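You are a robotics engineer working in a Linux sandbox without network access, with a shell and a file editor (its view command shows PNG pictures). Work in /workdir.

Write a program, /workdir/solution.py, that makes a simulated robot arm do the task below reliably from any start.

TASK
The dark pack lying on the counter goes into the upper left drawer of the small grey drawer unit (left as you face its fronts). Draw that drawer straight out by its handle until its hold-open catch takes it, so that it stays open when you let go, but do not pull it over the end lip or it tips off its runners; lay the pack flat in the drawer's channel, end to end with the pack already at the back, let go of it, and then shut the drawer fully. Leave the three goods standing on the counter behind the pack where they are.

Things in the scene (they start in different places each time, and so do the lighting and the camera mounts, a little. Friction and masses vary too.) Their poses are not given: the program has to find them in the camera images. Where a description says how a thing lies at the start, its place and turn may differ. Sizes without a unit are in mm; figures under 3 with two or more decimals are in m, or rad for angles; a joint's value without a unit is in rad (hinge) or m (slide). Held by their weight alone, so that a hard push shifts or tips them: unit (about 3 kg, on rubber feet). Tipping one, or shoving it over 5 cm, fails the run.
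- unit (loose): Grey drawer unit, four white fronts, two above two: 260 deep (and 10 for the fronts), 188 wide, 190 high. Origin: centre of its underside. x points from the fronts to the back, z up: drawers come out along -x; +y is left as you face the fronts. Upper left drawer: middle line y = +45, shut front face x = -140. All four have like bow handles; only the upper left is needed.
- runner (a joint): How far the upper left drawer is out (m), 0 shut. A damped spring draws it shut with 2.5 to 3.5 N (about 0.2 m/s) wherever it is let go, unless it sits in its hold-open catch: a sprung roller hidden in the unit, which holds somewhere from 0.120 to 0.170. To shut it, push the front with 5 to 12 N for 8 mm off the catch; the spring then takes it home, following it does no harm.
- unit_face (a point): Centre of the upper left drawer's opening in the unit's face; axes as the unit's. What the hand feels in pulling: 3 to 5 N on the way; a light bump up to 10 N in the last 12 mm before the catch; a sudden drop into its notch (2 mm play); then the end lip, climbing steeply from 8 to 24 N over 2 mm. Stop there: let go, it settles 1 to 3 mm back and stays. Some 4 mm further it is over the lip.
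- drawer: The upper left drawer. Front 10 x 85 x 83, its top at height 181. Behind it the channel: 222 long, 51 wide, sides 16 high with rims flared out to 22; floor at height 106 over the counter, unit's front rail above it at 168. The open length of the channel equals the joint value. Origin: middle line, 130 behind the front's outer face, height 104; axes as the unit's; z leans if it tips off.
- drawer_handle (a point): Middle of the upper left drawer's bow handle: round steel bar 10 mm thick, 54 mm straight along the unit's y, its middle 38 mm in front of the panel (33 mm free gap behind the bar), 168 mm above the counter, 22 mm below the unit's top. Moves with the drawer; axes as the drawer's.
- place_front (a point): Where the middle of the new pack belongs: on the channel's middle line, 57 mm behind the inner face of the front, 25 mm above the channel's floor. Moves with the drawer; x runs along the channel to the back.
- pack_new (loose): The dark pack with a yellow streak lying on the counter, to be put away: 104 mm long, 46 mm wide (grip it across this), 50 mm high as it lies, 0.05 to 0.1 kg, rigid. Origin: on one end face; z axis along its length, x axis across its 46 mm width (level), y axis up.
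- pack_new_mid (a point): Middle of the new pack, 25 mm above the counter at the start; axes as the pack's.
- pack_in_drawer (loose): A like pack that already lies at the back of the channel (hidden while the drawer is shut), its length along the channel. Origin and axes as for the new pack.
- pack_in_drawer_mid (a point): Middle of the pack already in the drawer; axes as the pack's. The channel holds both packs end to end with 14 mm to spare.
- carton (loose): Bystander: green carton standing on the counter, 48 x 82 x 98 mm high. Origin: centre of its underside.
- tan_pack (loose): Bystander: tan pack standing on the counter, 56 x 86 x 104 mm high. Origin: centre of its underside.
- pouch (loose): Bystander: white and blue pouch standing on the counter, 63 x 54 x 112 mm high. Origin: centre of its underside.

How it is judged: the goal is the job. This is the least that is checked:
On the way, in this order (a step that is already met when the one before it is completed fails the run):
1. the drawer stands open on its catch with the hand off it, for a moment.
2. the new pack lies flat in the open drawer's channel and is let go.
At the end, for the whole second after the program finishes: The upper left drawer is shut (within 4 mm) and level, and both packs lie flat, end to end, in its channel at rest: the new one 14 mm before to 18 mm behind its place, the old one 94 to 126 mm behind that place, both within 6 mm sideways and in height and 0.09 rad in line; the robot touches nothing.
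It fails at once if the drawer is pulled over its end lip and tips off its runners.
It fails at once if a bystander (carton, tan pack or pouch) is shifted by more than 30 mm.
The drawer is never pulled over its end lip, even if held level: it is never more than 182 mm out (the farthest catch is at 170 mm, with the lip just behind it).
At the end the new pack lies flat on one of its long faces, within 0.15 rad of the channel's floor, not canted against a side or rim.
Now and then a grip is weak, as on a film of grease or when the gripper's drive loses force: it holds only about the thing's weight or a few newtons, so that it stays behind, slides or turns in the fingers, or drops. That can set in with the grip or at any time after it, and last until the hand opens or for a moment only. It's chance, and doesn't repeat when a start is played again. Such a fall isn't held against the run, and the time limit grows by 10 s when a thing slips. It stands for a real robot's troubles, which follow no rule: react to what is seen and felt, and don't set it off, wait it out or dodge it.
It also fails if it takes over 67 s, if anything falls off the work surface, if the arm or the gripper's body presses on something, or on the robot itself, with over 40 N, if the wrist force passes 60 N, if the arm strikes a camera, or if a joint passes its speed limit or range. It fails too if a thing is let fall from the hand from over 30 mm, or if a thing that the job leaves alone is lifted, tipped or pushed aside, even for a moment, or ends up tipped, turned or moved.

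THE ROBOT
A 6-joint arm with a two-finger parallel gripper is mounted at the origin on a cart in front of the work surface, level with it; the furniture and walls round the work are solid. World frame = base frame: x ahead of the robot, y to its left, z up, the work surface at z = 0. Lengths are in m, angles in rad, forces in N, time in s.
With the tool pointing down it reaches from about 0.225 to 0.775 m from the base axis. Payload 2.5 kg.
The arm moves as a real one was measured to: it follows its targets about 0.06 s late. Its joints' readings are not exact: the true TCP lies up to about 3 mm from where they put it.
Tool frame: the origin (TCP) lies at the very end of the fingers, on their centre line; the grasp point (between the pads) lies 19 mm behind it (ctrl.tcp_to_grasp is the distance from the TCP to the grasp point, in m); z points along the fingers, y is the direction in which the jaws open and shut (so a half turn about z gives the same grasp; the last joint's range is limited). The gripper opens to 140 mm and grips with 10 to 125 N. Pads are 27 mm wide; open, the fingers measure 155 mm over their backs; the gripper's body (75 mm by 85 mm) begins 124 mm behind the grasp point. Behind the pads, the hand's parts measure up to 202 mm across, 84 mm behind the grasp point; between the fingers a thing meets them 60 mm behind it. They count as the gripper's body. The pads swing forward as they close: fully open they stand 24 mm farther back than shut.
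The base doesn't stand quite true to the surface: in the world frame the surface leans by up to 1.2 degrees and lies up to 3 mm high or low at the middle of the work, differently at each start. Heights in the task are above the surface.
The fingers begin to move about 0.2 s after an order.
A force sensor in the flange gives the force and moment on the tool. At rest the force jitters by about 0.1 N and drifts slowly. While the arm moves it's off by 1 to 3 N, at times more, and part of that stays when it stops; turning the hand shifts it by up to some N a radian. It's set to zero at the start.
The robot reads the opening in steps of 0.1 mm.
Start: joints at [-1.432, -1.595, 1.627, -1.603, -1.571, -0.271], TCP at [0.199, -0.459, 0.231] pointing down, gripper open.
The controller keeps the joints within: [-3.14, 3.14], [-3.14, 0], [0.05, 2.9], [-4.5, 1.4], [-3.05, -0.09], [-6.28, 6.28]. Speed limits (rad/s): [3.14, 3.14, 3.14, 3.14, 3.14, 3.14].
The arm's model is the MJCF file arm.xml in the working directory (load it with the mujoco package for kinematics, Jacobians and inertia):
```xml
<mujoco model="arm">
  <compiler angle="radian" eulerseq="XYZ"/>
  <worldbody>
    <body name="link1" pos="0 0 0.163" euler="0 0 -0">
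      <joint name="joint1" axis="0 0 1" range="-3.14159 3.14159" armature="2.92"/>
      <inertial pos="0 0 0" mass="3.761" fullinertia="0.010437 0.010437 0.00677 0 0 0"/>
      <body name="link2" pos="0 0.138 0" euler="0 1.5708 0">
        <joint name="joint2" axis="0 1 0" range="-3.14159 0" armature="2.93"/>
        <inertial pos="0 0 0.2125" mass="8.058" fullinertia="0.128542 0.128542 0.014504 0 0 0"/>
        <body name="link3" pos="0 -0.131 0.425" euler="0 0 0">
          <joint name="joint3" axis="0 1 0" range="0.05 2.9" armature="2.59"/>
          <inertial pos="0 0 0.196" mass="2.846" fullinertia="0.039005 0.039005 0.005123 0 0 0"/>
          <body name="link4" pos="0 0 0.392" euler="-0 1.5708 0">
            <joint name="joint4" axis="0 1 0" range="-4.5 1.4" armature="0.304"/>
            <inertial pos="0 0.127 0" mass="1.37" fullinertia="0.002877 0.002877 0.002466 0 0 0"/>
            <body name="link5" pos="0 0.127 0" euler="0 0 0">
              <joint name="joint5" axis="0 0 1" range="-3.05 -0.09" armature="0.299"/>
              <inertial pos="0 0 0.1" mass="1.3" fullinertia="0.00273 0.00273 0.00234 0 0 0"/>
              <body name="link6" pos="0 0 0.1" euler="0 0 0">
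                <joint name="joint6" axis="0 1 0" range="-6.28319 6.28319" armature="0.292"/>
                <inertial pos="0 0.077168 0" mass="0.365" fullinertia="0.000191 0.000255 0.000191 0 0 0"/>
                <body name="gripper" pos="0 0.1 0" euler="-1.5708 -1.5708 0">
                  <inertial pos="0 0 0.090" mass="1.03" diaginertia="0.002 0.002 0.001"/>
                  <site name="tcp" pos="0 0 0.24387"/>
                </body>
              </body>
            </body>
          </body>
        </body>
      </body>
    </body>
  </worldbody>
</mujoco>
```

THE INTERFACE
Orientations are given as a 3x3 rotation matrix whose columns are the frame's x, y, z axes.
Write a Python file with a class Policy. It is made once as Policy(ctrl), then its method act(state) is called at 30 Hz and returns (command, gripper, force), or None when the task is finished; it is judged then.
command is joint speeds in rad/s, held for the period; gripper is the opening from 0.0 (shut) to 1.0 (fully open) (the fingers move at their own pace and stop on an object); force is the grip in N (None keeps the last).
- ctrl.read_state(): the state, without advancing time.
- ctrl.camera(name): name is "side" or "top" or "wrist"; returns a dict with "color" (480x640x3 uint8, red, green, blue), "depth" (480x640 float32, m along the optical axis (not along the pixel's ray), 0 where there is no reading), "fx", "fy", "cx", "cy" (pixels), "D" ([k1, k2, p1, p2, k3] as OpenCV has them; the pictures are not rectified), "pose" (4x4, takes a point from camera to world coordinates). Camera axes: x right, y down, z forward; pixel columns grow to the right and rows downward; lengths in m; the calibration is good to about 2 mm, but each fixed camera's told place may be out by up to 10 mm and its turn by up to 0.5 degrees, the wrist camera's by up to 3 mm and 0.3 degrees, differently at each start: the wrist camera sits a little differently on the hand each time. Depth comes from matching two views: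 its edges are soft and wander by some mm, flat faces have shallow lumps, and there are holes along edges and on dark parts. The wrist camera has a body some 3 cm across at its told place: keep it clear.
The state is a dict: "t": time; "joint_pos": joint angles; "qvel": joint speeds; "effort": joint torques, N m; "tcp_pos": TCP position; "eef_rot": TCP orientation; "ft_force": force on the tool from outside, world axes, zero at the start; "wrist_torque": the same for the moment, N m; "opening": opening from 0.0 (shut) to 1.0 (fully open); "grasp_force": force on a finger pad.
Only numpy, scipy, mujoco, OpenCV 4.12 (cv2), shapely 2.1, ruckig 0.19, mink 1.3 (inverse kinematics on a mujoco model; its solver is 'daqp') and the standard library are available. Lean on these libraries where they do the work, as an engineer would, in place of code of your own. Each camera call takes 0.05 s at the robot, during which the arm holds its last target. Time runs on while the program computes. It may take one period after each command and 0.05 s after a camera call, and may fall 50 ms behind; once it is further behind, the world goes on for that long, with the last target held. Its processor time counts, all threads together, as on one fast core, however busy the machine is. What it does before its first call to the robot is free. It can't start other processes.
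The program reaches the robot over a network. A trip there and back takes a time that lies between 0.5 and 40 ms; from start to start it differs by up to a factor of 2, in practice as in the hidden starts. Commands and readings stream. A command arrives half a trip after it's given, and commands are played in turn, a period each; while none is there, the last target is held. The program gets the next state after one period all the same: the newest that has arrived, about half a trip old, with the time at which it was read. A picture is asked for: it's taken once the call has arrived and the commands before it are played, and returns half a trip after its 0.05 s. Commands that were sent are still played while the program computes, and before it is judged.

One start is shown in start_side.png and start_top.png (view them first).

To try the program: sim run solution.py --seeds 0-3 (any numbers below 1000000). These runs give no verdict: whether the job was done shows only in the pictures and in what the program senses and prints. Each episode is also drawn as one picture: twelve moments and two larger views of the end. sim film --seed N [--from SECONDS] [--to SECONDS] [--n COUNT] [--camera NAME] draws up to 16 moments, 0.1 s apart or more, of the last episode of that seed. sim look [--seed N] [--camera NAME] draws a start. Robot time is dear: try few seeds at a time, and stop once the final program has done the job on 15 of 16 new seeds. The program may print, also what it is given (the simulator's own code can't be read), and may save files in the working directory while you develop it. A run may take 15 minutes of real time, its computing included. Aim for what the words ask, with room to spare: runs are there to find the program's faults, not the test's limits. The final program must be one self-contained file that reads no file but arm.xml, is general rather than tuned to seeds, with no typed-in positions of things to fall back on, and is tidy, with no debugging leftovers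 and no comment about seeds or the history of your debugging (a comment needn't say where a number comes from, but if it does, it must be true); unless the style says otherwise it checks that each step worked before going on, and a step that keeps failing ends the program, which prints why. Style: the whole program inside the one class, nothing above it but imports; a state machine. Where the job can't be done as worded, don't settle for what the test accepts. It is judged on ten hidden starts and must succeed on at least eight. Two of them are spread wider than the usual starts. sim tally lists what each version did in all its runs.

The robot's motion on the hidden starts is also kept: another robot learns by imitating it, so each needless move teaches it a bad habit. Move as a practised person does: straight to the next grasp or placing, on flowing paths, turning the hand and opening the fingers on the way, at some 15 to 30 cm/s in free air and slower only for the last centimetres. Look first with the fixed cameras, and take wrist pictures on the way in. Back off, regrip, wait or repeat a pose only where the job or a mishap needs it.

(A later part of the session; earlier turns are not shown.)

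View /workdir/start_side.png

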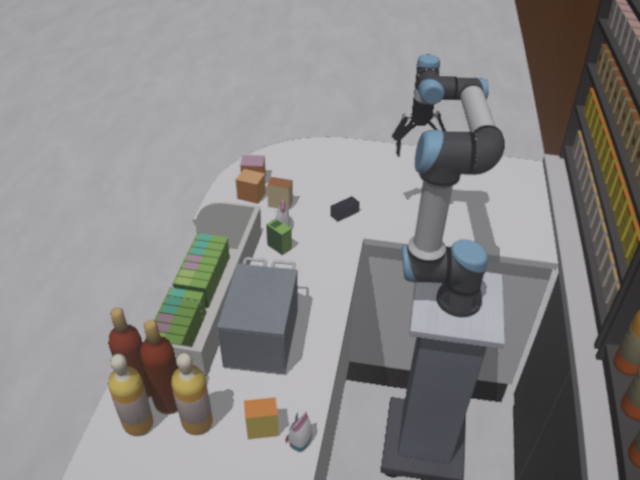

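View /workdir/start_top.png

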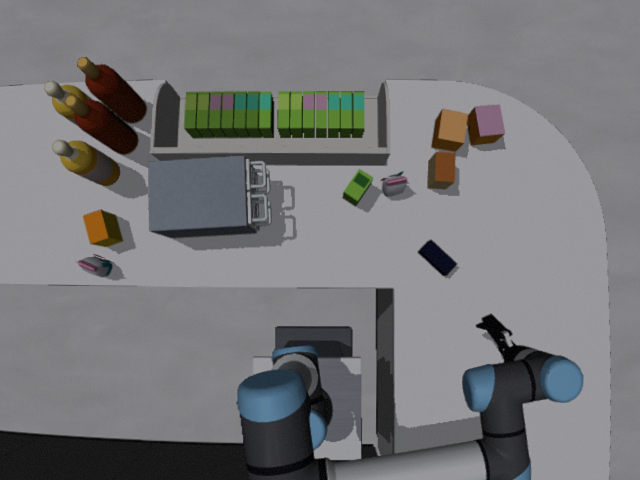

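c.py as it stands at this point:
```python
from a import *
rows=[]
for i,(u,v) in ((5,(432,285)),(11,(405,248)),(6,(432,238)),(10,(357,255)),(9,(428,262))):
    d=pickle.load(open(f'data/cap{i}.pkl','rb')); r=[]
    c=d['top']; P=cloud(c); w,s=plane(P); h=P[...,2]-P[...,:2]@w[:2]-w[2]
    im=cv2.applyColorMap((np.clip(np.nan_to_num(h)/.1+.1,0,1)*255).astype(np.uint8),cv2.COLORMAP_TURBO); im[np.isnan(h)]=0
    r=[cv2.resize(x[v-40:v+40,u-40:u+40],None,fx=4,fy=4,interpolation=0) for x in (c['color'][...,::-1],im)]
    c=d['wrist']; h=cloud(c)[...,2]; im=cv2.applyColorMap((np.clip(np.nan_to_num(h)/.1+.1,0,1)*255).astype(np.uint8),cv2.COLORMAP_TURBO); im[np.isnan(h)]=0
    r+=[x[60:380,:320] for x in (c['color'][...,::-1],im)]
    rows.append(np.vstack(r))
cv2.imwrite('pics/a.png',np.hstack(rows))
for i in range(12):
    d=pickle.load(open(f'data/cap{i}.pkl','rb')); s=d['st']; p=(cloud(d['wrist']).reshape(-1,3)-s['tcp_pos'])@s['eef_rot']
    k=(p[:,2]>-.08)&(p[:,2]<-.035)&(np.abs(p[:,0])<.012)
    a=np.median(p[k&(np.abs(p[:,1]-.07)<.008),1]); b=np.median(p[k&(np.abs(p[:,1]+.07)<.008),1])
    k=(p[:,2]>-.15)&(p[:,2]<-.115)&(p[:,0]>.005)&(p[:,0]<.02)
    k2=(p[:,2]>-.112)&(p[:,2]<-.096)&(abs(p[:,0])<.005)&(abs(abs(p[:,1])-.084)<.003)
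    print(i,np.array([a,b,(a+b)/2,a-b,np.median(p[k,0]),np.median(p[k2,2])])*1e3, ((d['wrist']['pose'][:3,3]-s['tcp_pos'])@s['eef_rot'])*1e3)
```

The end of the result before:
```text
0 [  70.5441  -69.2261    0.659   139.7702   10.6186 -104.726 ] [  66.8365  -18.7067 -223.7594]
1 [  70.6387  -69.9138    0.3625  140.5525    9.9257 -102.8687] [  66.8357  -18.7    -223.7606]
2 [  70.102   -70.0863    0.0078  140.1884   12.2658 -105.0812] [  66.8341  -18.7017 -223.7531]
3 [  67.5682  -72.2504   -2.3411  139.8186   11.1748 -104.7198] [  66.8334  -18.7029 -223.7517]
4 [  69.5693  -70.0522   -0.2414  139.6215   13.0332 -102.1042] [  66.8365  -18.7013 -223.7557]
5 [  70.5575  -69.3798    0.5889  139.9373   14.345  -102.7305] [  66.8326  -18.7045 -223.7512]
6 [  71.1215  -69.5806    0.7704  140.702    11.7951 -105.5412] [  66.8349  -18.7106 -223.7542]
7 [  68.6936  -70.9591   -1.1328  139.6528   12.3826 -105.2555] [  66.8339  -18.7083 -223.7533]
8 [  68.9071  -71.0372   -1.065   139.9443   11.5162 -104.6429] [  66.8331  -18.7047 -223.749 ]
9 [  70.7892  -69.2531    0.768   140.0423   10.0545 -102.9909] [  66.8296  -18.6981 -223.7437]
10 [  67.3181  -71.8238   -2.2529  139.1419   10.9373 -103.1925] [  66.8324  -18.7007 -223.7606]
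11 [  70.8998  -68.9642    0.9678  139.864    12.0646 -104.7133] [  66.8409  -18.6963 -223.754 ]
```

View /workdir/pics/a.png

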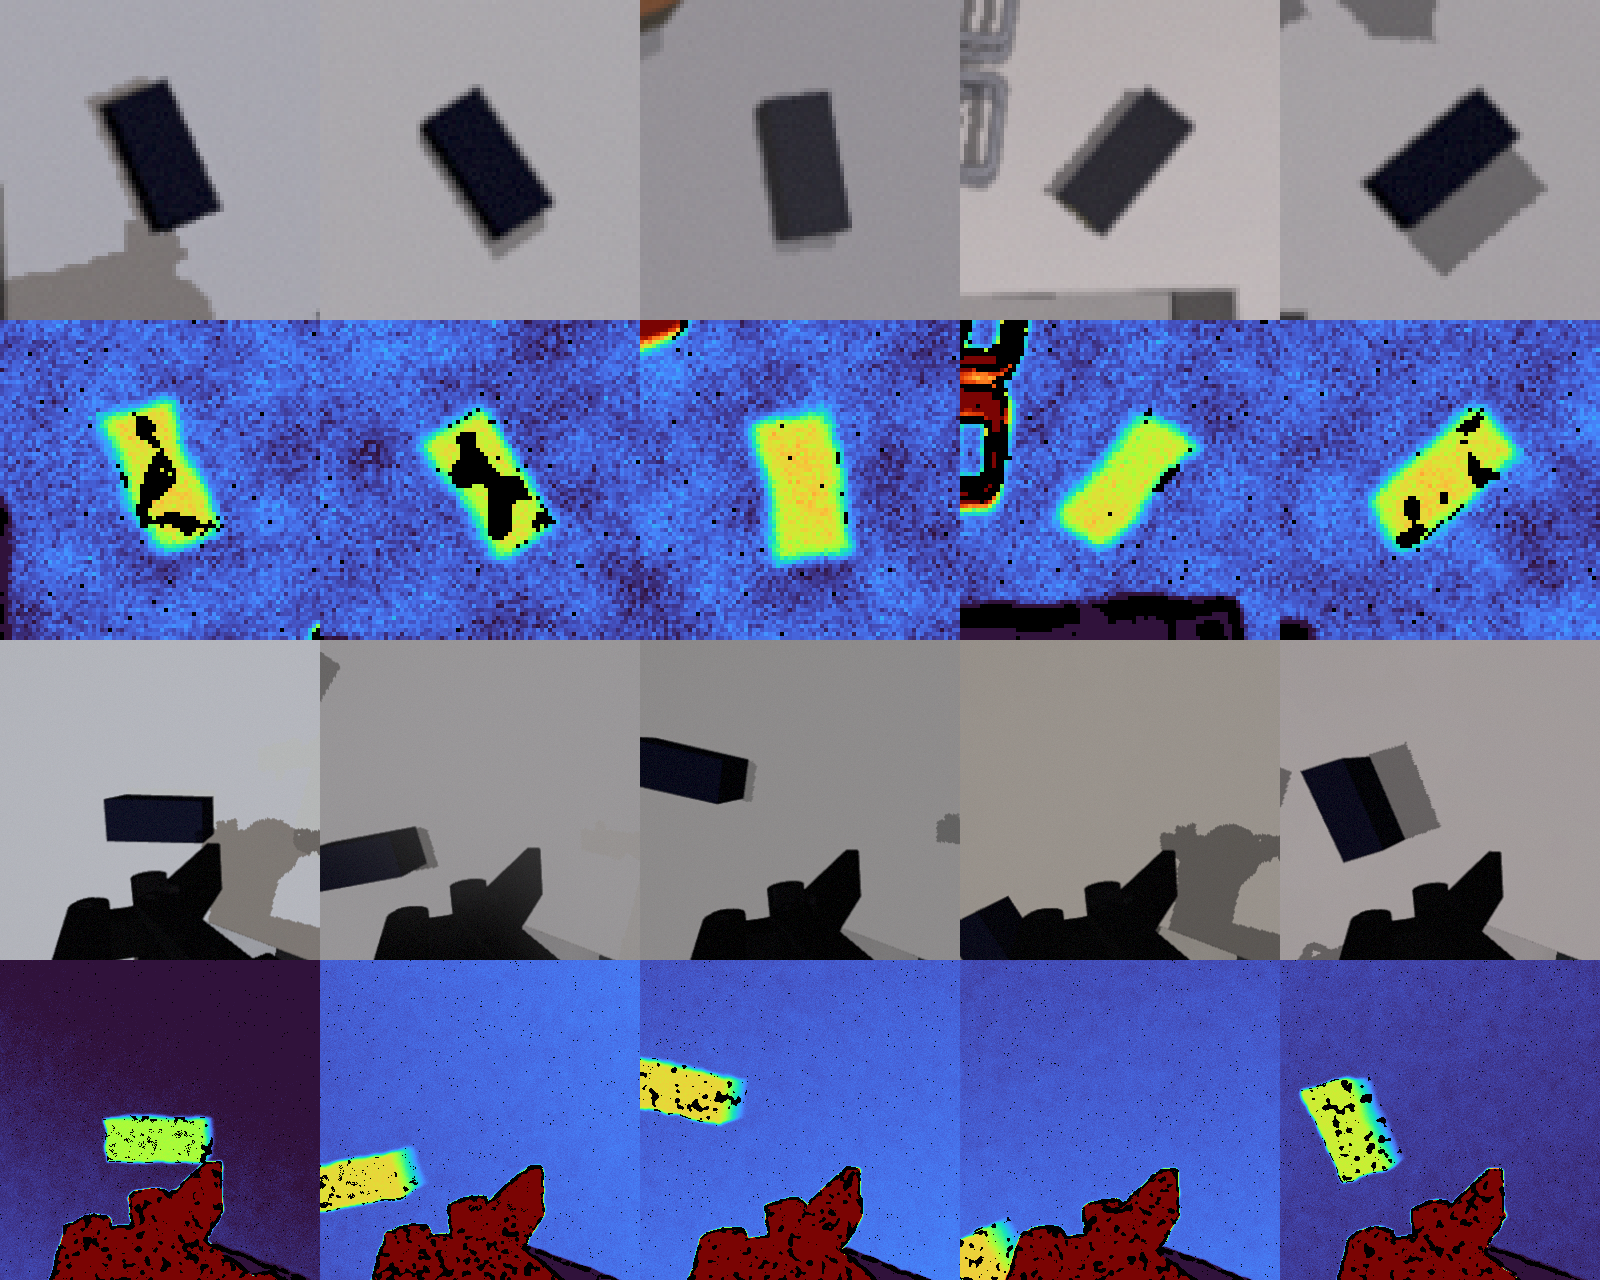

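```bash
cd /workdir; cat > solution.py <<'E'
from collections import deque
from types import SimpleNamespace

import cv2
import mink
import mujoco
import numpy as np
from scipy.optimize import least_squares
from scipy.spatial.transform import Rotation
from shapely import LineString, Point, Polygon


class Policy:
    """Opens the upper left drawer, lays the dark pack in its channel and shuts it.

    A state machine: each state is a generator that yields one command a period and
    returns the next state. Geometry is in the counter frame, which is the world frame
    levelled to the counter. A hand pose is (x, y, z, yaw, pitch, roll) of the TCP;
    with zero angles the fingers point down and the jaws move along y.
    """

    DT = 1 / 30
    STROKE = 0.140
    MAX_ENTRIES = 5             # times a state may be entered before the program gives up

    # Unit and drawer, in the unit's frame with the drawer shut
    UNIT_HALF = np.array([0.130, 0.094])
    UNIT_TOP = 0.190
    DRAWER_Y = 0.045
    BAR_X, BAR_Z, BAR_THICK = -0.178, 0.168, 0.010
    PLACE_X, FLOOR_Z = -0.073, 0.106
    CATCH_MIN, CATCH_MAX = 0.120, 0.170

    PACK_LENGTH, PACK_WIDTH, PACK_HEIGHT = 0.104, 0.046, 0.050
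    GOODS_TOP = 0.112
    PAD_HALF = 0.0135
    GRIP_DEPTH = 0.025          # TCP below the pack's top: the tips stay above the channel's rims

    FAST, NEAR, SLOW = 0.28, 0.13, 0.03     # m/s
    TURN = 1.6                              # rad/s
    BLEND = np.hanning(17)[1:-1] / np.hanning(17).sum()

    def __init__(self, ctrl):
        cv2.setNumThreads(1)
        self.ctrl = ctrl
        self.arm = mink.Configuration(mujoco.MjModel.from_xml_path("arm.xml"))
        self.tcp_task = mink.FrameTask("tcp", "site", position_cost=1.0, orientation_cost=1.0)
        self.rays = {}
        self.counter_rot, self.counter_pos = np.eye(3), np.zeros(3)
        self.wrist_shift = np.zeros(3)      # correction of the wrist camera's place, tool axes
        self.opening, self.grip_force = self.STROKE, 30.0
        self.state = self.pose = self.trail = None
        self.scene = self.unit = self.bar = self.pack = None
        self.drawer_open = False
        self.machine = self.run()

    def act(self, state):
        self.state = state
        return next(self.machine, None)

    def run(self):
        entries = {}
        state = self.survey
        while state:
            name = state.__name__
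            entries[name] = entries.get(name, 0) + 1
            if entries[name] > self.MAX_ENTRIES:
                state = self.give_up(f"step '{name}' keeps failing")
            else:
                state = yield from state()
        yield from self.settle()

    def report(self, text):
        print(f"{self.state['t']:5.1f} s  {text}")

    def give_up(self, why):
        self.report(f"giving up: {why}")

    # ------------------------------------------------------------------ states

    def survey(self):
        """Levels the counter frame, calibrates the wrist camera, finds the unit and the pack."""
        self.arm.update(self.state["joint_pos"])
        wrist = self.look("wrist")
        self.calibrate_wrist(wrist)
        self.counter_rot, self.counter_pos = self.fit_counter(wrist.points)
        self.pose = np.r_[self.tcp(), self.angles(self.counter_rot.T @ self.state["eef_rot"])]
        self.halt()
        self.scene = self.look("top")
        self.unit = self.find_unit(self.scene)
        self.pack = self.find_pack(self.scene)
        if self.unit is None or self.pack is None:
            self.report("unit or pack not seen, looking again")
            yield from self.wait(0.1)
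            return self.survey
        self.bar = self.from_unit([self.BAR_X, self.DRAWER_Y, self.BAR_Z])
        return self.next_job()

    def next_job(self):
        """A pack that the open drawer would cover is fetched out before the drawer is opened."""
        if self.drawer_open:
            return self.shut_drawer if self.covered(self.pack, self.drawn()) else self.pick_pack
        return self.pick_pack if self.covered(self.pack, self.CATCH_MAX) else self.grip_handle

    def grip_handle(self):
        self.opening = 0.032
        view_pose = self.handle_pose(0.235) - np.r_[0.04 * self.unit_axis(), 0, 0, 0]
        yield from self.travel(view_pose)
        yield from self.move(self.handle_pose(0.225), self.NEAR)
        view = self.look("wrist")
        if not (self.refit_unit(view) and self.refit_bar(view)):
            self.report("handle not seen")
            return self.grip_handle
        yield from self.move(self.handle_pose(0.200), self.NEAR)
        yield from self.move(self.handle_pose(0.175), self.NEAR)
        blocked = self.pressing([0, 0, -1], 10.0)
        if (yield from self.move(self.handle_pose(0.153), 0.08, blocked, finish=True)):
            self.report("fingers landed on something at the handle")
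            self.halt()
            return self.grip_handle
        self.force_zero = yield from self.close_fingers(30.0)
        if abs(self.gap() - self.BAR_THICK) > 0.005:
            self.report("missed the handle")
            return self.grip_handle
        return self.pull_drawer

    def pull_drawer(self):
        """Draws the drawer out by feel: over the bump, into the notch, up to the foot of the lip."""
        axis = self.unit_axis()
        speed, way, grip = 0.0, [], self.gap()
        while True:
            out = self.BAR_X - self.to_unit(self.pose[:3])[0]
            force = self.force() - self.force_zero
            pull = force @ axis
            if 0.05 < out < 0.10:
                way.append(pull)
            if out > 0.11 and pull - np.median(way) > 9.0 or out > 0.176 or pull > 22:
                break
            wanted = np.clip((0.108 - out) * 5, 0.010, 0.12)
            speed = min(wanted, speed + 0.4 * self.DT)
            across = force - pull * axis
            give = 2e-4 * (across - np.clip(across, -2, 2))
            yield self.command(self.pose + np.r_[give - speed * axis, 0, 0, 0] * self.DT)
        self.halt()
        return self.leave_handle

    def leave_handle(self):
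        """Lets go and sees on the way up whether the catch holds the drawer."""
        self.opening = 0.032
        yield from self.wait(0.3)
        self.bar = np.r_[self.tcp()[:2], self.bar[2]]
        left_at = self.drawn()
        yield from self.move(self.handle_pose(0.215), self.NEAR)
        yield from self.move(self.handle_pose(0.225) - np.r_[0.02 * self.unit_axis(), 0, 0, 0], self.NEAR)
        seen = self.refit_bar(self.look("wrist"))
        self.drawer_open = seen and self.drawn() > max(left_at - 0.008, self.CATCH_MIN - 0.006)
        if not self.drawer_open:
            self.report("the catch did not take the drawer")
            self.bar = self.from_unit([self.BAR_X, self.DRAWER_Y, self.BAR_Z])
            return self.grip_handle
        self.report(f"drawer on its catch, {self.drawn() * 1000:.0f} mm out")
        return self.next_job()

    def pick_pack(self):
        grasp = self.grasp_pose(self.pack)
        yield from self.travel(self.above(grasp, 0.145), opening=0.070)
        yield from self.move(self.above(grasp, 0.125), self.NEAR)
        pack = self.find_pack(self.look("wrist"), near=self.pack.top)
        if pack is None:
            self.report("pack not seen from the hand")
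            return self.find_lost_pack
        self.pack = pack
        grasp = self.grasp_pose(pack)
        yield from self.move(self.above(grasp, 0.075), 0.2)
        yield from self.move(self.above(grasp, 0.025), 0.2)
        blocked = self.pressing([0, 0, -1], 10.0)
        if (yield from self.move(grasp, 0.08, blocked, finish=True)):
            self.report("fingers landed on the pack")
            self.halt()
            return self.find_lost_pack
        yield from self.close_fingers(40.0)
        if not self.PACK_WIDTH - 0.004 < self.gap() < self.PACK_HEIGHT + 0.004:
            self.report("missed the pack")
            return self.find_lost_pack
        return self.carry_pack if self.drawer_open else self.park_pack

    def park_pack(self):
        yield from self.wait(0.1)
        return None

    def find_lost_pack(self):
        yield from self.wait(0.1)
        return None

    def carry_pack(self):
        """Brings the pack over the channel and sees there how it sits in the fingers."""
        self.held = SimpleNamespace(along=0.0, below=self.PACK_HEIGHT / 2 - self.GRIP_DEPTH, pitch=0.0)
        hover = self.place_pose(0.100)
        lost = yield from self.travel(hover, hang=0.027, until=self.dropped)
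        lost = lost or (yield from self.move(self.place_pose(0.092), 0.05, self.dropped))
        if lost:
            self.report("the pack fell")
            return self.find_lost_pack
        view = self.look("wrist")
        self.refit_unit(view)
        self.held = self.fit_held(view)
        self.report(f"{self.held}")
        if self.held is None:
            return self.find_lost_pack
        return self.lay_pack

    def lay_pack(self):
        yield from self.move(self.place_pose(0.085), 0.05)
        yield from self.move(self.place_pose(0.030), 0.10)
        blocked = self.pressing([0, 0, -1], 4.0)
        yield from self.move(self.place_pose(-0.001), self.SLOW, blocked, finish=True)
        self.halt()
        self.report(f"{self.tcp() - self.place_pose(0)[:3]}")
        self.opening = 0.064
        yield from self.wait(0.3)
        yield from self.move(self.above(self.pose, 0.07), self.NEAR)
        self.look("wrist")
        return self.shut_drawer

    def shut_drawer(self):
        """Nudges the drawer off its catch by the handle and watches the spring take it home."""
        self.opening = 0.012
        touch = self.BAR_X - self.drawn() - self.BAR_THICK / 2 - self.PAD_HALF
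        yield from self.travel(self.unit_pose(touch - 0.018, 0.205))
        yield from self.move(self.unit_pose(touch - 0.018, 0.158), self.NEAR)
        yield from self.move(self.unit_pose(touch - 0.004, 0.156), 0.06)
        jammed = self.pressing(self.unit_axis(), 18.0)
        if (yield from self.move(self.unit_pose(touch + 0.015, 0.156), 0.04, jammed)):
            self.halt()
        yield from self.move(self.unit_pose(touch + 0.045, 0.158), 0.08)
        yield from self.move(self.unit_pose(self.BAR_X - 0.06, 0.21), self.NEAR, finish=True)
        self.drawer_open = False
        view = self.look("wrist")
        self.refit_unit(view)
        self.refit_bar(view)
        self.report(f"drawer {self.drawn() * 1000:.1f} mm out")
        return None

    # ------------------------------------------------------------------ geometry

    @staticmethod
    def hand_rot(pose):
        return Rotation.from_euler("ZYX", pose[3:]).as_matrix() * [1, -1, -1]

    @staticmethod
    def angles(rot):
        return Rotation.from_matrix(rot * [1, -1, -1]).as_euler("ZYX")

    @staticmethod
    def spin(yaw):
        c, s = np.cos(yaw), np.sin(yaw)
        return np.array([[c, -s, 0], [s, c, 0], [0, 0, 1]])

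    @staticmethod
    def above(pose, height):
        return pose + [0, 0, height, 0, 0, 0]

    def to_unit(self, points):
        return (points - self.unit[:3]) @ self.spin(self.unit[3])

    def from_unit(self, points):
        return np.asarray(points) @ self.spin(self.unit[3]).T + self.unit[:3]

    def unit_axis(self):
        return self.spin(self.unit[3])[:, 0]

    def drawn(self):
        """How far the drawer was out when its handle was last seen."""
        return self.BAR_X - self.to_unit(self.bar)[0]

    def unit_pose(self, x, z, turn=0.0):
        """Hand on the drawer's middle line; unturned, the wrist camera faces the unit."""
        return np.r_[self.from_unit([x, self.DRAWER_Y, z]), self.unit[3] + turn, 0, 0]

    def handle_pose(self, z):
        """Jaws across the bar, a little outside it so that closing cannot push the unit."""
        return self.unit_pose(self.BAR_X - self.drawn() - 0.001, z, -np.pi / 2)

    def place_pose(self, height):
        """Hand pose that holds the pack level, at a height over its place in the channel."""
        pose = self.unit_pose(self.PLACE_X - self.drawn(), self.FLOOR_Z + self.PACK_HEIGHT / 2 + height)
        pose[4] = -self.held.pitch
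        pose[:3] -= self.hand_rot(pose) @ [self.held.along, 0, self.held.below]
        return pose

    def grasp_pose(self, pack):
        """Across the pack's middle, with the half turn that lies between handle and channel."""
        midway = self.spin(self.unit[3] - np.pi / 4)[:, 0]
        along = pack.along * np.sign(pack.along @ midway)
        rot = np.c_[along, np.cross(-pack.normal, along), -pack.normal]
        return np.r_[pack.top - self.GRIP_DEPTH * pack.normal, self.angles(rot)]

    @staticmethod
    def rectangle(centre, along, half_length, half_width):
        a = along[:2] / np.linalg.norm(along[:2])
        corners = np.array([[1, 1], [1, -1], [-1, -1], [-1, 1]]) * [half_length, half_width]
        return Polygon(centre[:2] + corners @ [a, [-a[1], a[0]]])

    def footprint(self, out):
        """Outline from above of the unit with its handles and the drawer this far out."""
        reach = self.BAR_X - self.BAR_THICK / 2
        back, side = self.UNIT_HALF
        outline = [(back, side), (back, -side), (reach, -side), (reach, 0), (reach - out, 0), (reach - out, side)]
        return Polygon(self.from_unit([(x, y, 0) for x, y in outline])[:, :2])

    def covered(self, pack, out):
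        """Whether the drawer, this far out, keeps the hand from lifting the pack off the counter."""
        if pack.top[2] > self.FLOOR_Z:
            return False
        room = self.rectangle(pack.top, pack.along, self.PACK_LENGTH / 2, 0.025).union(
            self.rectangle(pack.top, pack.along, 0.022, 0.066))
        return room.distance(self.footprint(out)) < 0.012

    # ------------------------------------------------------------------ motion and touch

    def tcp(self):
        return (self.state["tcp_pos"] - self.counter_pos) @ self.counter_rot

    def force(self):
        return self.state["ft_force"] @ self.counter_rot

    def gap(self):
        return self.state["opening"] * self.STROKE

    def dropped(self):
        return self.gap() < self.PACK_WIDTH - 0.006

    def pressing(self, direction, limit):
        """A test for whether the hand presses that way harder than it does now."""
        zero = self.force()
        return lambda: (zero - self.force()) @ direction > limit

    def command(self, pose):
        """The command that takes the arm's target to the pose within one period."""
        self.pose = pose
        rot = mink.SO3.from_matrix(self.counter_rot @ self.hand_rot(pose))
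        self.tcp_task.set_target(
            mink.SE3.from_rotation_and_translation(rot, self.counter_rot @ pose[:3] + self.counter_pos))
        start = self.arm.q
        for _ in range(2):
            self.arm.integrate_inplace(mink.solve_ik(self.arm, [self.tcp_task], self.DT, "daqp", 1e-8), self.DT)
        speeds = (self.arm.q - start) / self.DT
        speeds /= max(1.0, np.abs(speeds).max() / 2.6)
        self.arm.update(start + speeds * self.DT)
        return speeds, self.opening / self.STROKE, self.grip_force

    def follow(self, lead):
        """The hand follows a running mean of lead poses, which rounds corners and changes of speed."""
        self.trail.append(lead)
        return self.command(self.BLEND @ np.array(self.trail))

    def halt(self):
        self.trail = deque([self.pose] * len(self.BLEND), maxlen=len(self.BLEND))

    def wait(self, seconds):
        for _ in range(round(seconds / self.DT)):
            yield self.follow(self.trail[-1])

    def settle(self):
        if self.trail:
            yield from self.wait(len(self.BLEND) * self.DT)

    def move(self, goal, speed, until=None, finish=False):
        """One leg, flowing into the next unless finish is set. Returns whether until() cut it short."""
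        start = self.trail[-1]
        seconds = max(np.linalg.norm((goal - start)[:3]) / speed, np.abs(goal - start)[3:].max() / self.TURN)
        steps = max(1, round(seconds / self.DT))
        for i in range(1, steps + 1 + finish * (len(self.BLEND) - 2)):
            if until and until():
                return True
            yield self.follow(start + (goal - start) * min(1.0, i / steps))
        return False

    def travel(self, goal, hang=0.0, until=None, opening=None):
        """Through free air, over the goods and the unit; hang is how far a load reaches below the TCP."""
        start = self.trail[-1]
        lifted = self.above(start, max(0.0, self.GOODS_TOP + hang + 0.01 - start[2]))
        line = LineString([start[:2], goal[:2]])
        margin = 0.075 if hang else 0.04
        crossing = line.intersection(self.footprint(max(0.0, self.drawn())).convex_hull.buffer(margin))
        clear = self.unit[2] + self.UNIT_TOP + hang + 0.010
        way = [lifted]
        for xy in crossing.coords if line.length > 0.001 else []:
            share = line.project(Point(xy), normalized=True)
            pose = lifted + share * (goal - lifted)
            way.append(self.above(pose, max(0.0, clear - pose[2])))
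        if opening:
            self.opening = opening
        for pose in way + [goal]:
            if np.abs(pose - self.trail[-1]).max() > 1e-4 and (yield from self.move(pose, self.FAST, until)):
                return True
        return False

    def close_fingers(self, force):
        """Closes until the fingers have stopped. Returns the wrist force from before they touch."""
        self.opening, self.grip_force = 0.0, force
        readings, gaps = [], deque(maxlen=3)
        for i in range(round(1.5 / self.DT)):
            yield self.follow(self.trail[-1])
            readings.append(self.force())
            gaps.append(self.gap())
            if i > 7 and np.ptp(gaps) < 0.0004:
                break
        return np.mean(readings[2:6], axis=0)

    # ------------------------------------------------------------------ vision

    def look(self, camera):
        """Takes a picture; gives a point for each pixel, with the holes filled from their neighbours."""
        shot = self.ctrl.camera(camera)
        if camera not in self.rays:
            matrix = np.array([[shot["fx"], 0, shot["cx"]], [0, shot["fy"], shot["cy"]], [0, 0, 1]])
            pixels = np.indices((640, 480), np.float32).T.reshape(-1, 1, 2)
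            flat = cv2.undistortPoints(pixels, matrix, shot["D"]).reshape(480, 640, 2)
            self.rays[camera] = np.dstack([flat, np.ones((480, 640), np.float32)])
        valid = shot["depth"] > 0
        _, nearest = cv2.distanceTransformWithLabels(
            (~valid).astype(np.uint8), cv2.DIST_L2, 3, labelType=cv2.DIST_LABEL_PIXEL)
        depth = cv2.medianBlur(shot["depth"][valid][nearest - 1], 3)
        rot = self.counter_rot.T @ shot["pose"][:3, :3]
        pos = (shot["pose"][:3, 3] - self.counter_pos) @ self.counter_rot
        local = self.rays[camera] * depth[..., None]
        hand = None
        if camera == "wrist":
            if not hasattr(self, "mount"):
                self.mount = (self.state["eef_rot"].T @ shot["pose"][:3, :3],
                              (shot["pose"][:3, 3] - self.state["tcp_pos"]) @ self.state["eef_rot"])
            pos = pos + rot @ self.mount[0].T @ self.wrist_shift
            hand = cv2.transform(local, np.c_[self.mount[0], self.mount[1] + self.wrist_shift])
        points = cv2.transform(local, np.c_[rot, pos])
        if camera != "wrist":
            lean, origin = self.fit_counter(points)
            pivot = pos * [1, 1, 0]
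            points = cv2.transform(local, np.c_[lean.T @ rot, pivot + [0, 0, (pos - origin) @ lean[:, 2]]])
        step = cv2.morphologyEx(points[..., 2], cv2.MORPH_GRADIENT, np.ones((3, 3)))
        return SimpleNamespace(points=points, hand=hand, color=shot["color"],
                               flat=step < 0.0015 + 2.4 * depth / shot["fx"])

    @staticmethod
    def fit_counter(points):
        """Rotation and origin of the large plane near z = 0."""
        p = points[::6, ::6].reshape(-1, 3).astype(float)
        terms = np.c_[p[:, :2], np.ones(len(p))]
        plane = np.array([0, 0, np.median(p[np.abs(p[:, 2]) < 0.04, 2])])
        for band in (0.02, 0.01, 0.005, 0.004):
            on = np.abs(p[:, 2] - terms @ plane) < band
            plane = np.linalg.lstsq(terms[on], p[on, 2], rcond=None)[0]
        return Rotation.from_rotvec([plane[1], -plane[0], 0]).as_matrix(), np.array([0, 0, plane[2]])

    def calibrate_wrist(self, view):
        """Shifts the wrist camera so that it sees the open pads' inner faces where they are."""
        p = view.hand[np.abs(view.hand[..., 2] + 0.058) < 0.022]
        pads = [p[np.abs(p[:, 1] - side * self.gap() / 2) < 0.007] for side in (1, -1)]
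        if min(map(len, pads)) > 100:
            edge = np.mean([np.percentile(pad[:, 0], 97) for pad in pads])
            middle = np.mean([np.median(pad[:, 1]) for pad in pads])
            self.wrist_shift += np.clip([self.PAD_HALF - edge, -middle, 0], -0.005, 0.005)

    @staticmethod
    def largest_blob(mask):
        mask = cv2.morphologyEx(mask.astype(np.uint8), cv2.MORPH_OPEN, np.ones((5, 5)))
        count, labels, stats, _ = cv2.connectedComponentsWithStats(mask)
        return labels == 1 + np.argmax(stats[1:, cv2.CC_STAT_AREA]) if count > 1 else None

    def find_unit(self, view):
        """The unit (x, y, z, yaw) from its top; the end with handles before it is the front."""
        top = self.largest_blob(np.abs(view.points[..., 2] - self.UNIT_TOP) < 0.008)
        if top is None:
            return None
        centre, size, angle = cv2.minAreaRect(view.points[top][:, :2] * 1000)
        if np.abs(np.sort(size)[::-1] / 2000 - self.UNIT_HALF).max() > 0.015:
            return None
        yaw = np.radians(angle + 90 * (size[0] < size[1]))
        origin = np.r_[centre, 0] / 1000
        p = (view.points[np.abs(view.points[..., 2] - self.BAR_Z) < 0.02] - origin) @ self.spin(yaw)
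        ends = p[(np.abs(np.abs(p[:, 0]) + self.BAR_X) < 0.025) & (np.abs(p[:, 1]) < self.UNIT_HALF[1]), 0]
        if (ends > 0).sum() > (ends < 0).sum():
            yaw += np.pi
        return np.r_[origin, (yaw + np.pi / 2) % (2 * np.pi) - np.pi / 2]

    def refit_unit(self, view):
        """Fits the unit's pose to the edges of its top that the hand leaves in sight."""
        z = view.points[..., 2]
        top = self.largest_blob(np.abs(z - self.unit[2] - self.UNIT_TOP) < 0.007)
        if top is None or top.sum() < 5000:
            return False
        height = np.median(z[top])
        top = self.largest_blob(np.abs(z - height) < 0.004)
        hidden = np.pad(z[1:-1, 1:-1] > height + 0.012, 1, constant_values=True)
        hidden = cv2.dilate(hidden.astype(np.uint8), np.ones((13, 13))) > 0
        edge = view.points[top & ~hidden & (cv2.erode(top.astype(np.uint8), np.ones((3, 3))) == 0)][::2]
        if len(edge) < 100:
            return False

        def distances(fit):
            p = (edge - [fit[0], fit[1], 0]) @ self.spin(fit[2])
            return (np.abs(p[:, :2]) - self.UNIT_HALF + 0.001).max(axis=1)

        fit = self.unit[[0, 1, 3]]
        for scale in (0.01, 0.001):
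            fit = least_squares(distances, fit, loss="soft_l1", f_scale=scale, x_scale=[1, 1, 8], max_nfev=15).x
        if np.median(np.abs(distances(fit))) > 0.002 or np.linalg.norm(fit[:2] - self.unit[:2]) > 0.05:
            return False
        self.unit = np.array([fit[0], fit[1], height - self.UNIT_TOP, fit[2]])
        return True

    def refit_bar(self, view):
        """Finds the handle's bar along the drawer's middle line."""
        crest = self.unit[2] + self.BAR_Z + 0.003
        p = self.to_unit(view.points[view.flat & (np.abs(view.points[..., 2] - crest) < 0.004)])
        x = p[(np.abs(p[:, 1] - self.DRAWER_Y) < 0.022) & (np.abs(p[:, 0] - self.BAR_X + 0.09) < 0.105), 0]
        if len(x) < 40:
            return False
        counts, bins = np.histogram(x, np.arange(x.min(), x.max() + 0.008, 0.004))
        middle = np.median(x[np.abs(x - bins[counts.argmax()] - 0.002) < 0.008])
        self.bar = self.from_unit([middle, self.DRAWER_Y, self.BAR_Z])
        return True

    def find_pack(self, view, near=None):
        """The dark upward face that best matches a long face of the pack."""
        z = view.points[..., 2]
        red, green, blue = cv2.split(view.color.astype(np.int16))
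        counter = np.median(green[::4, ::4][np.abs(z[::4, ::4]) < 0.01])
        dark = (green < 0.7 * counter) & (blue > np.maximum(red, green) - 10) & (z > 0.025) & (z < 0.26)
        if view.hand is not None:
            dark &= view.hand[..., 2] > 0.01
        faces = cv2.morphologyEx((dark & view.flat).astype(np.uint8), cv2.MORPH_OPEN, np.ones((3, 3)))
        count, labels, stats, _ = cv2.connectedComponentsWithStats(faces, connectivity=4)
        best, least = None, 0.022
        for label in range(1, count):
            u, v, width, height, area = stats[label]
            if not 80 < area < 40000:
                continue
            window = np.s_[max(v - 4, 0):v + height + 4, max(u - 4, 0):u + width + 4]
            core = labels[window] == label
            points = view.points[window].astype(float)
            centre = points[core].mean(axis=0)
            if near is not None and np.linalg.norm(centre - near) > 0.06:
                continue
            normal = np.linalg.eigh(np.cov(points[core].T))[1][:, 0]
            normal *= np.sign(normal[2])
            if normal[2] < 0.7:
                continue
            if normal[2] > np.cos(0.05 if near is not None else 0.2):
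                normal = np.array([0.0, 0.0, 1.0])
            axes = Rotation.align_vectors([normal], [[0, 0, 1]])[0].as_matrix()
            p = (points - centre) @ axes
            face = (cv2.dilate(core.astype(np.uint8), np.ones((7, 7))) > 0) & (np.abs(p[..., 2]) < 0.005)
            if face.sum() < 40:
                continue
            middle, size, angle = cv2.minAreaRect(p[face][:, :2].astype(np.float32) * 1000)
            error = abs(max(size) / 1000 - self.PACK_LENGTH) + abs(min(size) / 1000 - self.PACK_WIDTH)
            if error < least:
                along = axes @ self.spin(np.radians(angle + 90 * (size[0] < size[1])))[:, 0]
                best = SimpleNamespace(top=centre + axes @ np.r_[middle, 0] / 1000, normal=normal, along=along, size=size)
                least = error
        return best

    def fit_held(self, view):
        """Where the pack's middle is in the tool frame, and its pitch between the pads."""
        p = view.hand[view.flat & (np.abs(view.hand[..., 1]) < 0.015) & (np.abs(view.hand[..., 2] + 0.01) < 0.045)]
        if len(p) < 500:
            return None
        on = np.ones(len(p), bool)
        for band in (0.008, 0.004, 0.002):
            line = np.polyfit(p[on, 0], p[on, 2], 1)
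            on = np.abs(p[:, 2] - np.polyval(line, p[:, 0])) < band
            if on.sum() < 300:
                return None
        pitch = np.arctan(line[0])
        along, down = np.array([np.cos(pitch), np.sin(pitch)]), np.array([-np.sin(pitch), np.cos(pitch)])
        face = p[on][:, [0, 2]]
        middle = ((np.percentile(face @ along, 99.5) + 0.001 - self.PACK_LENGTH / 2) * along
                  + (np.median(face @ down) + self.PACK_HEIGHT / 2) * down)
        return SimpleNamespace(along=middle[0], below=middle[1], pitch=pitch)
E
cat > dev.py <<'E'
import sys, pickle, glob, time, os
import numpy as np
sys.path.insert(0,'/workdir')
import solution
np.set_printoptions(precision=4,suppress=True,linewidth=160)
class Ctl:
    def __init__(s,c,o): s.c=c; s.o=o; s.tcp_to_grasp=c.tcp_to_grasp
    def camera(s,n):
        r=s.c.camera(n); s.o.pics.append((n,r,s.o.state,s.o.where(),s.o.snap())); return r
    def read_state(s): return s.c.read_state()
class Policy(solution.Policy):
    def __init__(s,c):
        s.log=[]; s.pics=[]; super().__init__(Ctl(c,s))
    def where(s):
        g=s.machine.gi_yieldfrom if not s.machine.gi_running else None
        if g is not None: return g.__name__
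        f=sys._getframe(); n='?'
        while f and f.f_code.co_name!='run': n=f.f_code.co_name; f=f.f_back
        return n
    def snap(s): return {k:v for k,v in s.__dict__.items() if k in('unit','bar','pack','counter_rot','counter_pos','wrist_shift','mount','held','drawer_open')}
    def act(s,st):
        t=time.process_time()
        try: r=super().act(st)
        except Exception:
            import traceback; traceback.print_exc(file=sys.stdout); r=None
        s.log.append((st,s.pose,s.where(),r,time.process_time()-t,s.unit))
        if r is None:
            n=len(glob.glob('data/run*')); pickle.dump((s.log,s.pics,s.snap()),open(f'data/run{n}.pkl','wb')); print('saved',n)
        return r
E
cat > off.py <<'E'
import pickle,numpy as np,time,solution,cv2
np.set_printoptions(precision=4,suppress=True,linewidth=160)
class C:
    def camera(s,n): return s.d[n]
def mk(d,st):
    c=C(); c.d=d; p=solution.Policy(c); p.state=st; t=time.time(); g=p.survey()
    try: next(g); print('FAILED survey')
    except StopIteration as e: p.nxt=e.value.__name__
    p.tt=time.time()-t
    return p,c
if __name__=='__main__':
  for i in range(12):
    d=pickle.load(open(f'data/cap{i}.pkl','rb')); p,c=mk(d,d['st'])
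    print(i,round(p.tt,3),p.nxt,p.wrist_shift*1e3,p.unit,p.pack.top,np.round(p.pack.size),p.to_unit(p.pack.top))
  for f in(0,1):
    log,pics=pickle.load(open(f'data/probe{f}.pkl','rb')); p,c=mk({'top':pics[0][1],'wrist':pics[1][1]},pics[0][2]); u=p.unit; print(u,p.pack)
    for n,sh,s0,s1 in pics[2:]:
      if n=='wrist':
        c.d['wrist']=sh; p.unit=u; t=time.time(); v=p.look('wrist'); t1=time.time(); a=p.refit_unit(v); b=p.refit_bar(v); t2=time.time(); k=p.find_pack(v,p.pack.top)
        print(round(t1-t,3),round(t2-t1,3),round(time.time()-t2,3),a,b,p.unit,p.bar,round(p.drawn(),4),k and (k.top,np.round(k.size,1),k.along))
E
python off.py
```

```text
0 0.086 grip_handle [ 0.9765 -0.6589  0.    ] [0.5617 0.1639 0.     1.3532] [ 0.4739 -0.3464  0.0493] [92. 46.] [-0.5171 -0.0244  0.0493]
  0.0 s  unit or pack not seen, looking again
FAILED survey
Traceback (most recent call last):
  File "/workdir/off.py", line 14, in <module>
    print(i,round(p.tt,3),p.nxt,p.wrist_shift*1e3,p.unit,p.pack.top,np.round(p.pack.size),p.to_unit(p.pack.top))
                          ^^^^^
AttributeError: 'Policy' object has no attribute 'nxt'
```

```bash
cd /workdir; cat > d.py <<'E'
from off import *
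rows=[]
for i in range(12):
    d=pickle.load(open(f'data/cap{i}.pkl','rb')); p,c=mk(d,d['st']); v=p.scene
    print(i,p.unit,p.pack and (p.pack.top,p.pack.size,p.pack.normal))
    if i<6:
      im=v.color[...,::-1].copy(); im[~v.flat]=(0,0,255); rows.append(cv2.resize(im[150:320,150:480],None,fx=2,fy=2,interpolation=0))
cv2.imwrite('pics/a.png',np.vstack([np.hstack(rows[:3]),np.hstack(rows[3:])]))
E
python d.py
```

View /workdir/pics/a.png

```text
0 [0.5617 0.1639 0.     1.3532] (array([ 0.4739, -0.3464,  0.0493]), (92.49503326416016, 45.536258697509766), array([0., 0., 1.]))
  0.0 s  unit or pack not seen, looking again
FAILED survey
1 [0.5706 0.2788 0.     1.3977] None
2 [0.5461 0.2165 0.     1.6064] (array([ 0.4289, -0.3783,  0.0494]), (37.98502731323242, 98.28959655761719), array([0., 0., 1.]))
3 [0.582  0.2559 0.     1.7375] (array([ 0.451 , -0.3448,  0.0496]), (35.95333480834961, 95.11077880859375), array([0., 0., 1.]))
4 [0.5405 0.3058 0.     1.3758] (array([ 0.3996, -0.3557,  0.0484]), (43.991477966308594, 98.92990112304688), array([0., 0., 1.]))
5 [0.5135 0.1621 0.     1.3649] (array([ 0.3744, -0.3628,  0.0494]), (97.69579315185547, 42.81950378417969), array([0., 0., 1.]))
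6 [0.5478 0.155  0.     1.4799] (array([ 0.5047, -0.3659,  0.0499]), (93.15546417236328, 46.13685607910156), array([0., 0., 1.]))
7 [0.5786 0.2037 0.     1.4667] (array([ 0.4888, -0.3555,  0.0488]), (96.62338256835938, 47.418540954589844), array([0., 0., 1.]))
8 [0.5406 0.2358 0.     1.6694] (array([ 0.4188, -0.3496,  0.0494]), (95.07036590576172, 46.92827224731445), array([0., 0., 1.]))
9 [0.4863 0.0934 0.     1.3844] (array([ 0.4571, -0.3422,  0.0496]), (37.830726623535156, 98.98089599609375), array([0., 0., 1.]))
10 [0.5427 0.088  0.     1.4298] (array([ 0.4574, -0.1706,  0.0468]), (36.762733459472656, 95.45709991455078), array([0., 0., 1.]))
  0.0 s  unit or pack not seen, looking again
FAILED survey
11 [0.5389 0.1602 0.     1.655 ] None
```

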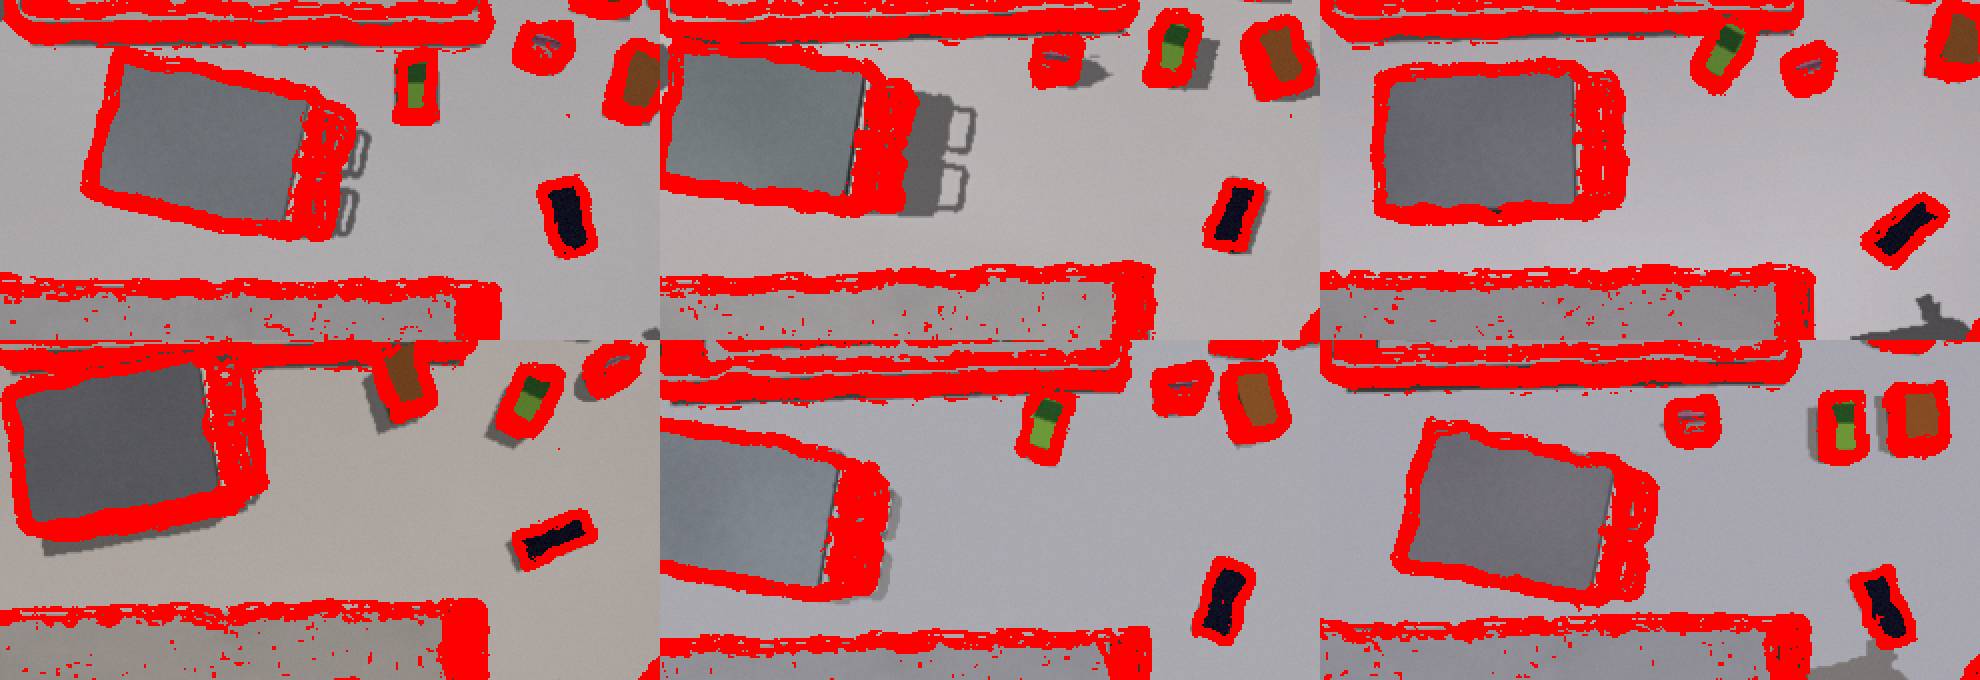

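```bash
cd /workdir; python - <<'E'
s=open('solution.py').read()
s=s.replace("best, least = None, 0.022","band, least = (0.005, 0.016) if view.hand is not None else (0.015, 0.035)\n        best = None")
s=s.replace("(np.abs(p[..., 2]) < 0.005)","(np.abs(p[..., 2]) < band)").replace("green < 0.7 * counter","green < 0.8 * counter")
open('solution.py','w').write(s)
E
python off.py; python - <<'E'
import cv2,numpy as np
f=[l.split()[-1] for l in open('/workdir/looks.txt')]
for s,(u,v) in ((20,(848-644,284-172)),(25,(517-322,448-344)),(54,(224,1302-1204))):
    i=cv2.imread(f[s-12]); print(i[int(120+v/.75),int(130+u/.75)],np.median(i[150:280,150:560],axis=(0,1)))
E
```

```text
0 0.085 grip_handle [ 0.9765 -0.6589  0.    ] [0.5617 0.1639 0.     1.3532] [ 0.4743 -0.3496  0.0493] [100.  55.] [-0.5202 -0.0255  0.0493]
1 0.08 grip_handle [ 1.7418 -0.3587  0.    ] [0.5706 0.2788 0.     1.3977] [ 0.4399 -0.3772  0.0508] [47. 95.] [-0.6687  0.0157  0.0508]
2 0.081 grip_handle [-0.6217  0.0156  0.    ] [0.5461 0.2165 0.     1.6064] [ 0.4284 -0.3823  0.0494] [ 44. 109.] [-0.5943  0.1389  0.0494]
3 0.078 grip_handle [0.6086 2.3487 0.    ] [0.582  0.2559 0.     1.7375] [ 0.4517 -0.3481  0.0496] [ 42. 101.] [-0.5739  0.2286  0.0496]
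4 0.079 grip_handle [-1.5027  0.264   0.    ] [0.5405 0.3058 0.     1.3758] [ 0.3992 -0.3577  0.0484] [ 52. 104.] [-0.6783  0.0101  0.0484]
5 0.082 grip_handle [-2.6497 -0.5507  0.    ] [0.5135 0.1621 0.     1.3649] [ 0.3753 -0.3638  0.0494] [101.  51.] [-0.543   0.0278  0.0494]
6 0.071 grip_handle [-0.1458 -0.769   0.    ] [0.5478 0.155  0.     1.4799] [ 0.5048 -0.368   0.0499] [101.  56.] [-0.5247 -0.0047  0.0499]
7 0.082 grip_handle [-0.7232  1.1259  0.    ] [0.5786 0.2037 0.     1.4667] [ 0.4875 -0.3569  0.0488] [106.  54.] [-0.567   0.0324  0.0488]
8 0.092 grip_handle [0.2832 1.0996 0.    ] [0.5406 0.2358 0.     1.6694] [ 0.4178 -0.3508  0.0494] [105.  47.] [-0.5717  0.18    0.0494]
9 0.109 grip_handle [ 1.6687 -0.7465  0.    ] [0.4863 0.0934 0.     1.3844] [ 0.4568 -0.3449  0.0496] [ 47. 108.] [-0.4362 -0.0522  0.0496]
10 0.113 pick_pack [0.7683 2.3005 0.    ] [0.5427 0.088  0.     1.4298] [ 0.4587 -0.171   0.0468] [ 43. 105.] [-0.2682  0.0468  0.0468]
11 0.127 pick_pack [-0.4419 -0.9643  0.    ] [0.5389 0.1602 0.     1.655 ] [ 0.4977 -0.2709  0.0459] [87. 51.] [-0.4261  0.0773  0.0459]
[0.5406 0.2357 0.     1.6694] namespace(top=array([ 0.4178, -0.351 ,  0.0494]), normal=array([0., 0., 1.]), along=array([0.1071, 0.9942, 0.    ]), size=(105.37298583984375, 47.32892990112305))
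0.006 0.01 0.006 True True [ 0.5353  0.2421 -0.0022  1.6825] [0.5106 0.0593 0.1658] 0.0009 None
0.006 0.01 0.003 True True [ 0.5352  0.2412 -0.0025  1.6822] [0.5103 0.0588 0.1655] 0.0005 None
0.004 0.01 0.003 True True [ 0.5353  0.2411 -0.0024  1.6773] [0.5096 0.0589 0.1656] 0.0005 None
0.004 0.003 0.003 False True [0.5406 0.2357 0.     1.6694] [0.513  0.0577 0.168 ] -0.0036 None
0.004 0.009 0.004 True True [ 0.5347  0.241  -0.0021  1.6857] [0.5104 0.0593 0.1659] -0.0003 None
[0.5128 0.1286 0.     1.3638] namespace(top=array([ 0.5124, -0.2659,  0.0492]), normal=array([0., 0., 1.]), along=array([0.9953, 0.0965, 0.    ]), size=(106.06228637695312, 48.26160430908203))
0.005 0.011 0.007 True True [ 0.4994  0.1306 -0.0035  1.3874] [ 0.4225 -0.0371  0.1645] 0.001 (array([ 0.5028, -0.2679,  0.0461]), array([105.3,  48.7]), array([0.9975, 0.0709, 0.    ]))
0.005 0.011 0.005 True True [ 0.4989  0.1304 -0.004   1.3858] [ 0.4218 -0.0371  0.164 ] 0.0009 (array([ 0.504 , -0.2685,  0.0457]), array([103.6,  49.3]), array([0.9963, 0.0855, 0.    ]))
0.005 0.013 0.005 True True [ 0.4992  0.1304 -0.0042  1.3785] [ 0.421  -0.0359  0.1638] 0.0002 (array([ 0.5036, -0.269 ,  0.0457]), array([104.7,  50. ]), array([0.9967, 0.0817, 0.    ]))
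0.005 0.003 0.005 False True [0.5128 0.1286 0.     1.3638] [ 0.4315 -0.0394  0.168 ] 0.0032 (array([ 0.5047, -0.2684,  0.0465]), array([106.9,  50.4]), array([0.9952, 0.0976, 0.    ]))
0.007 0.012 0.005 True True [ 0.4986  0.1296 -0.0044  1.3916] [ 0.4227 -0.037   0.1636] -0.0005 None
[63 60 61] [145. 144. 147.]
[52 47 48] [154. 152. 157.]
[66 59 60] [168. 161. 164.]
```

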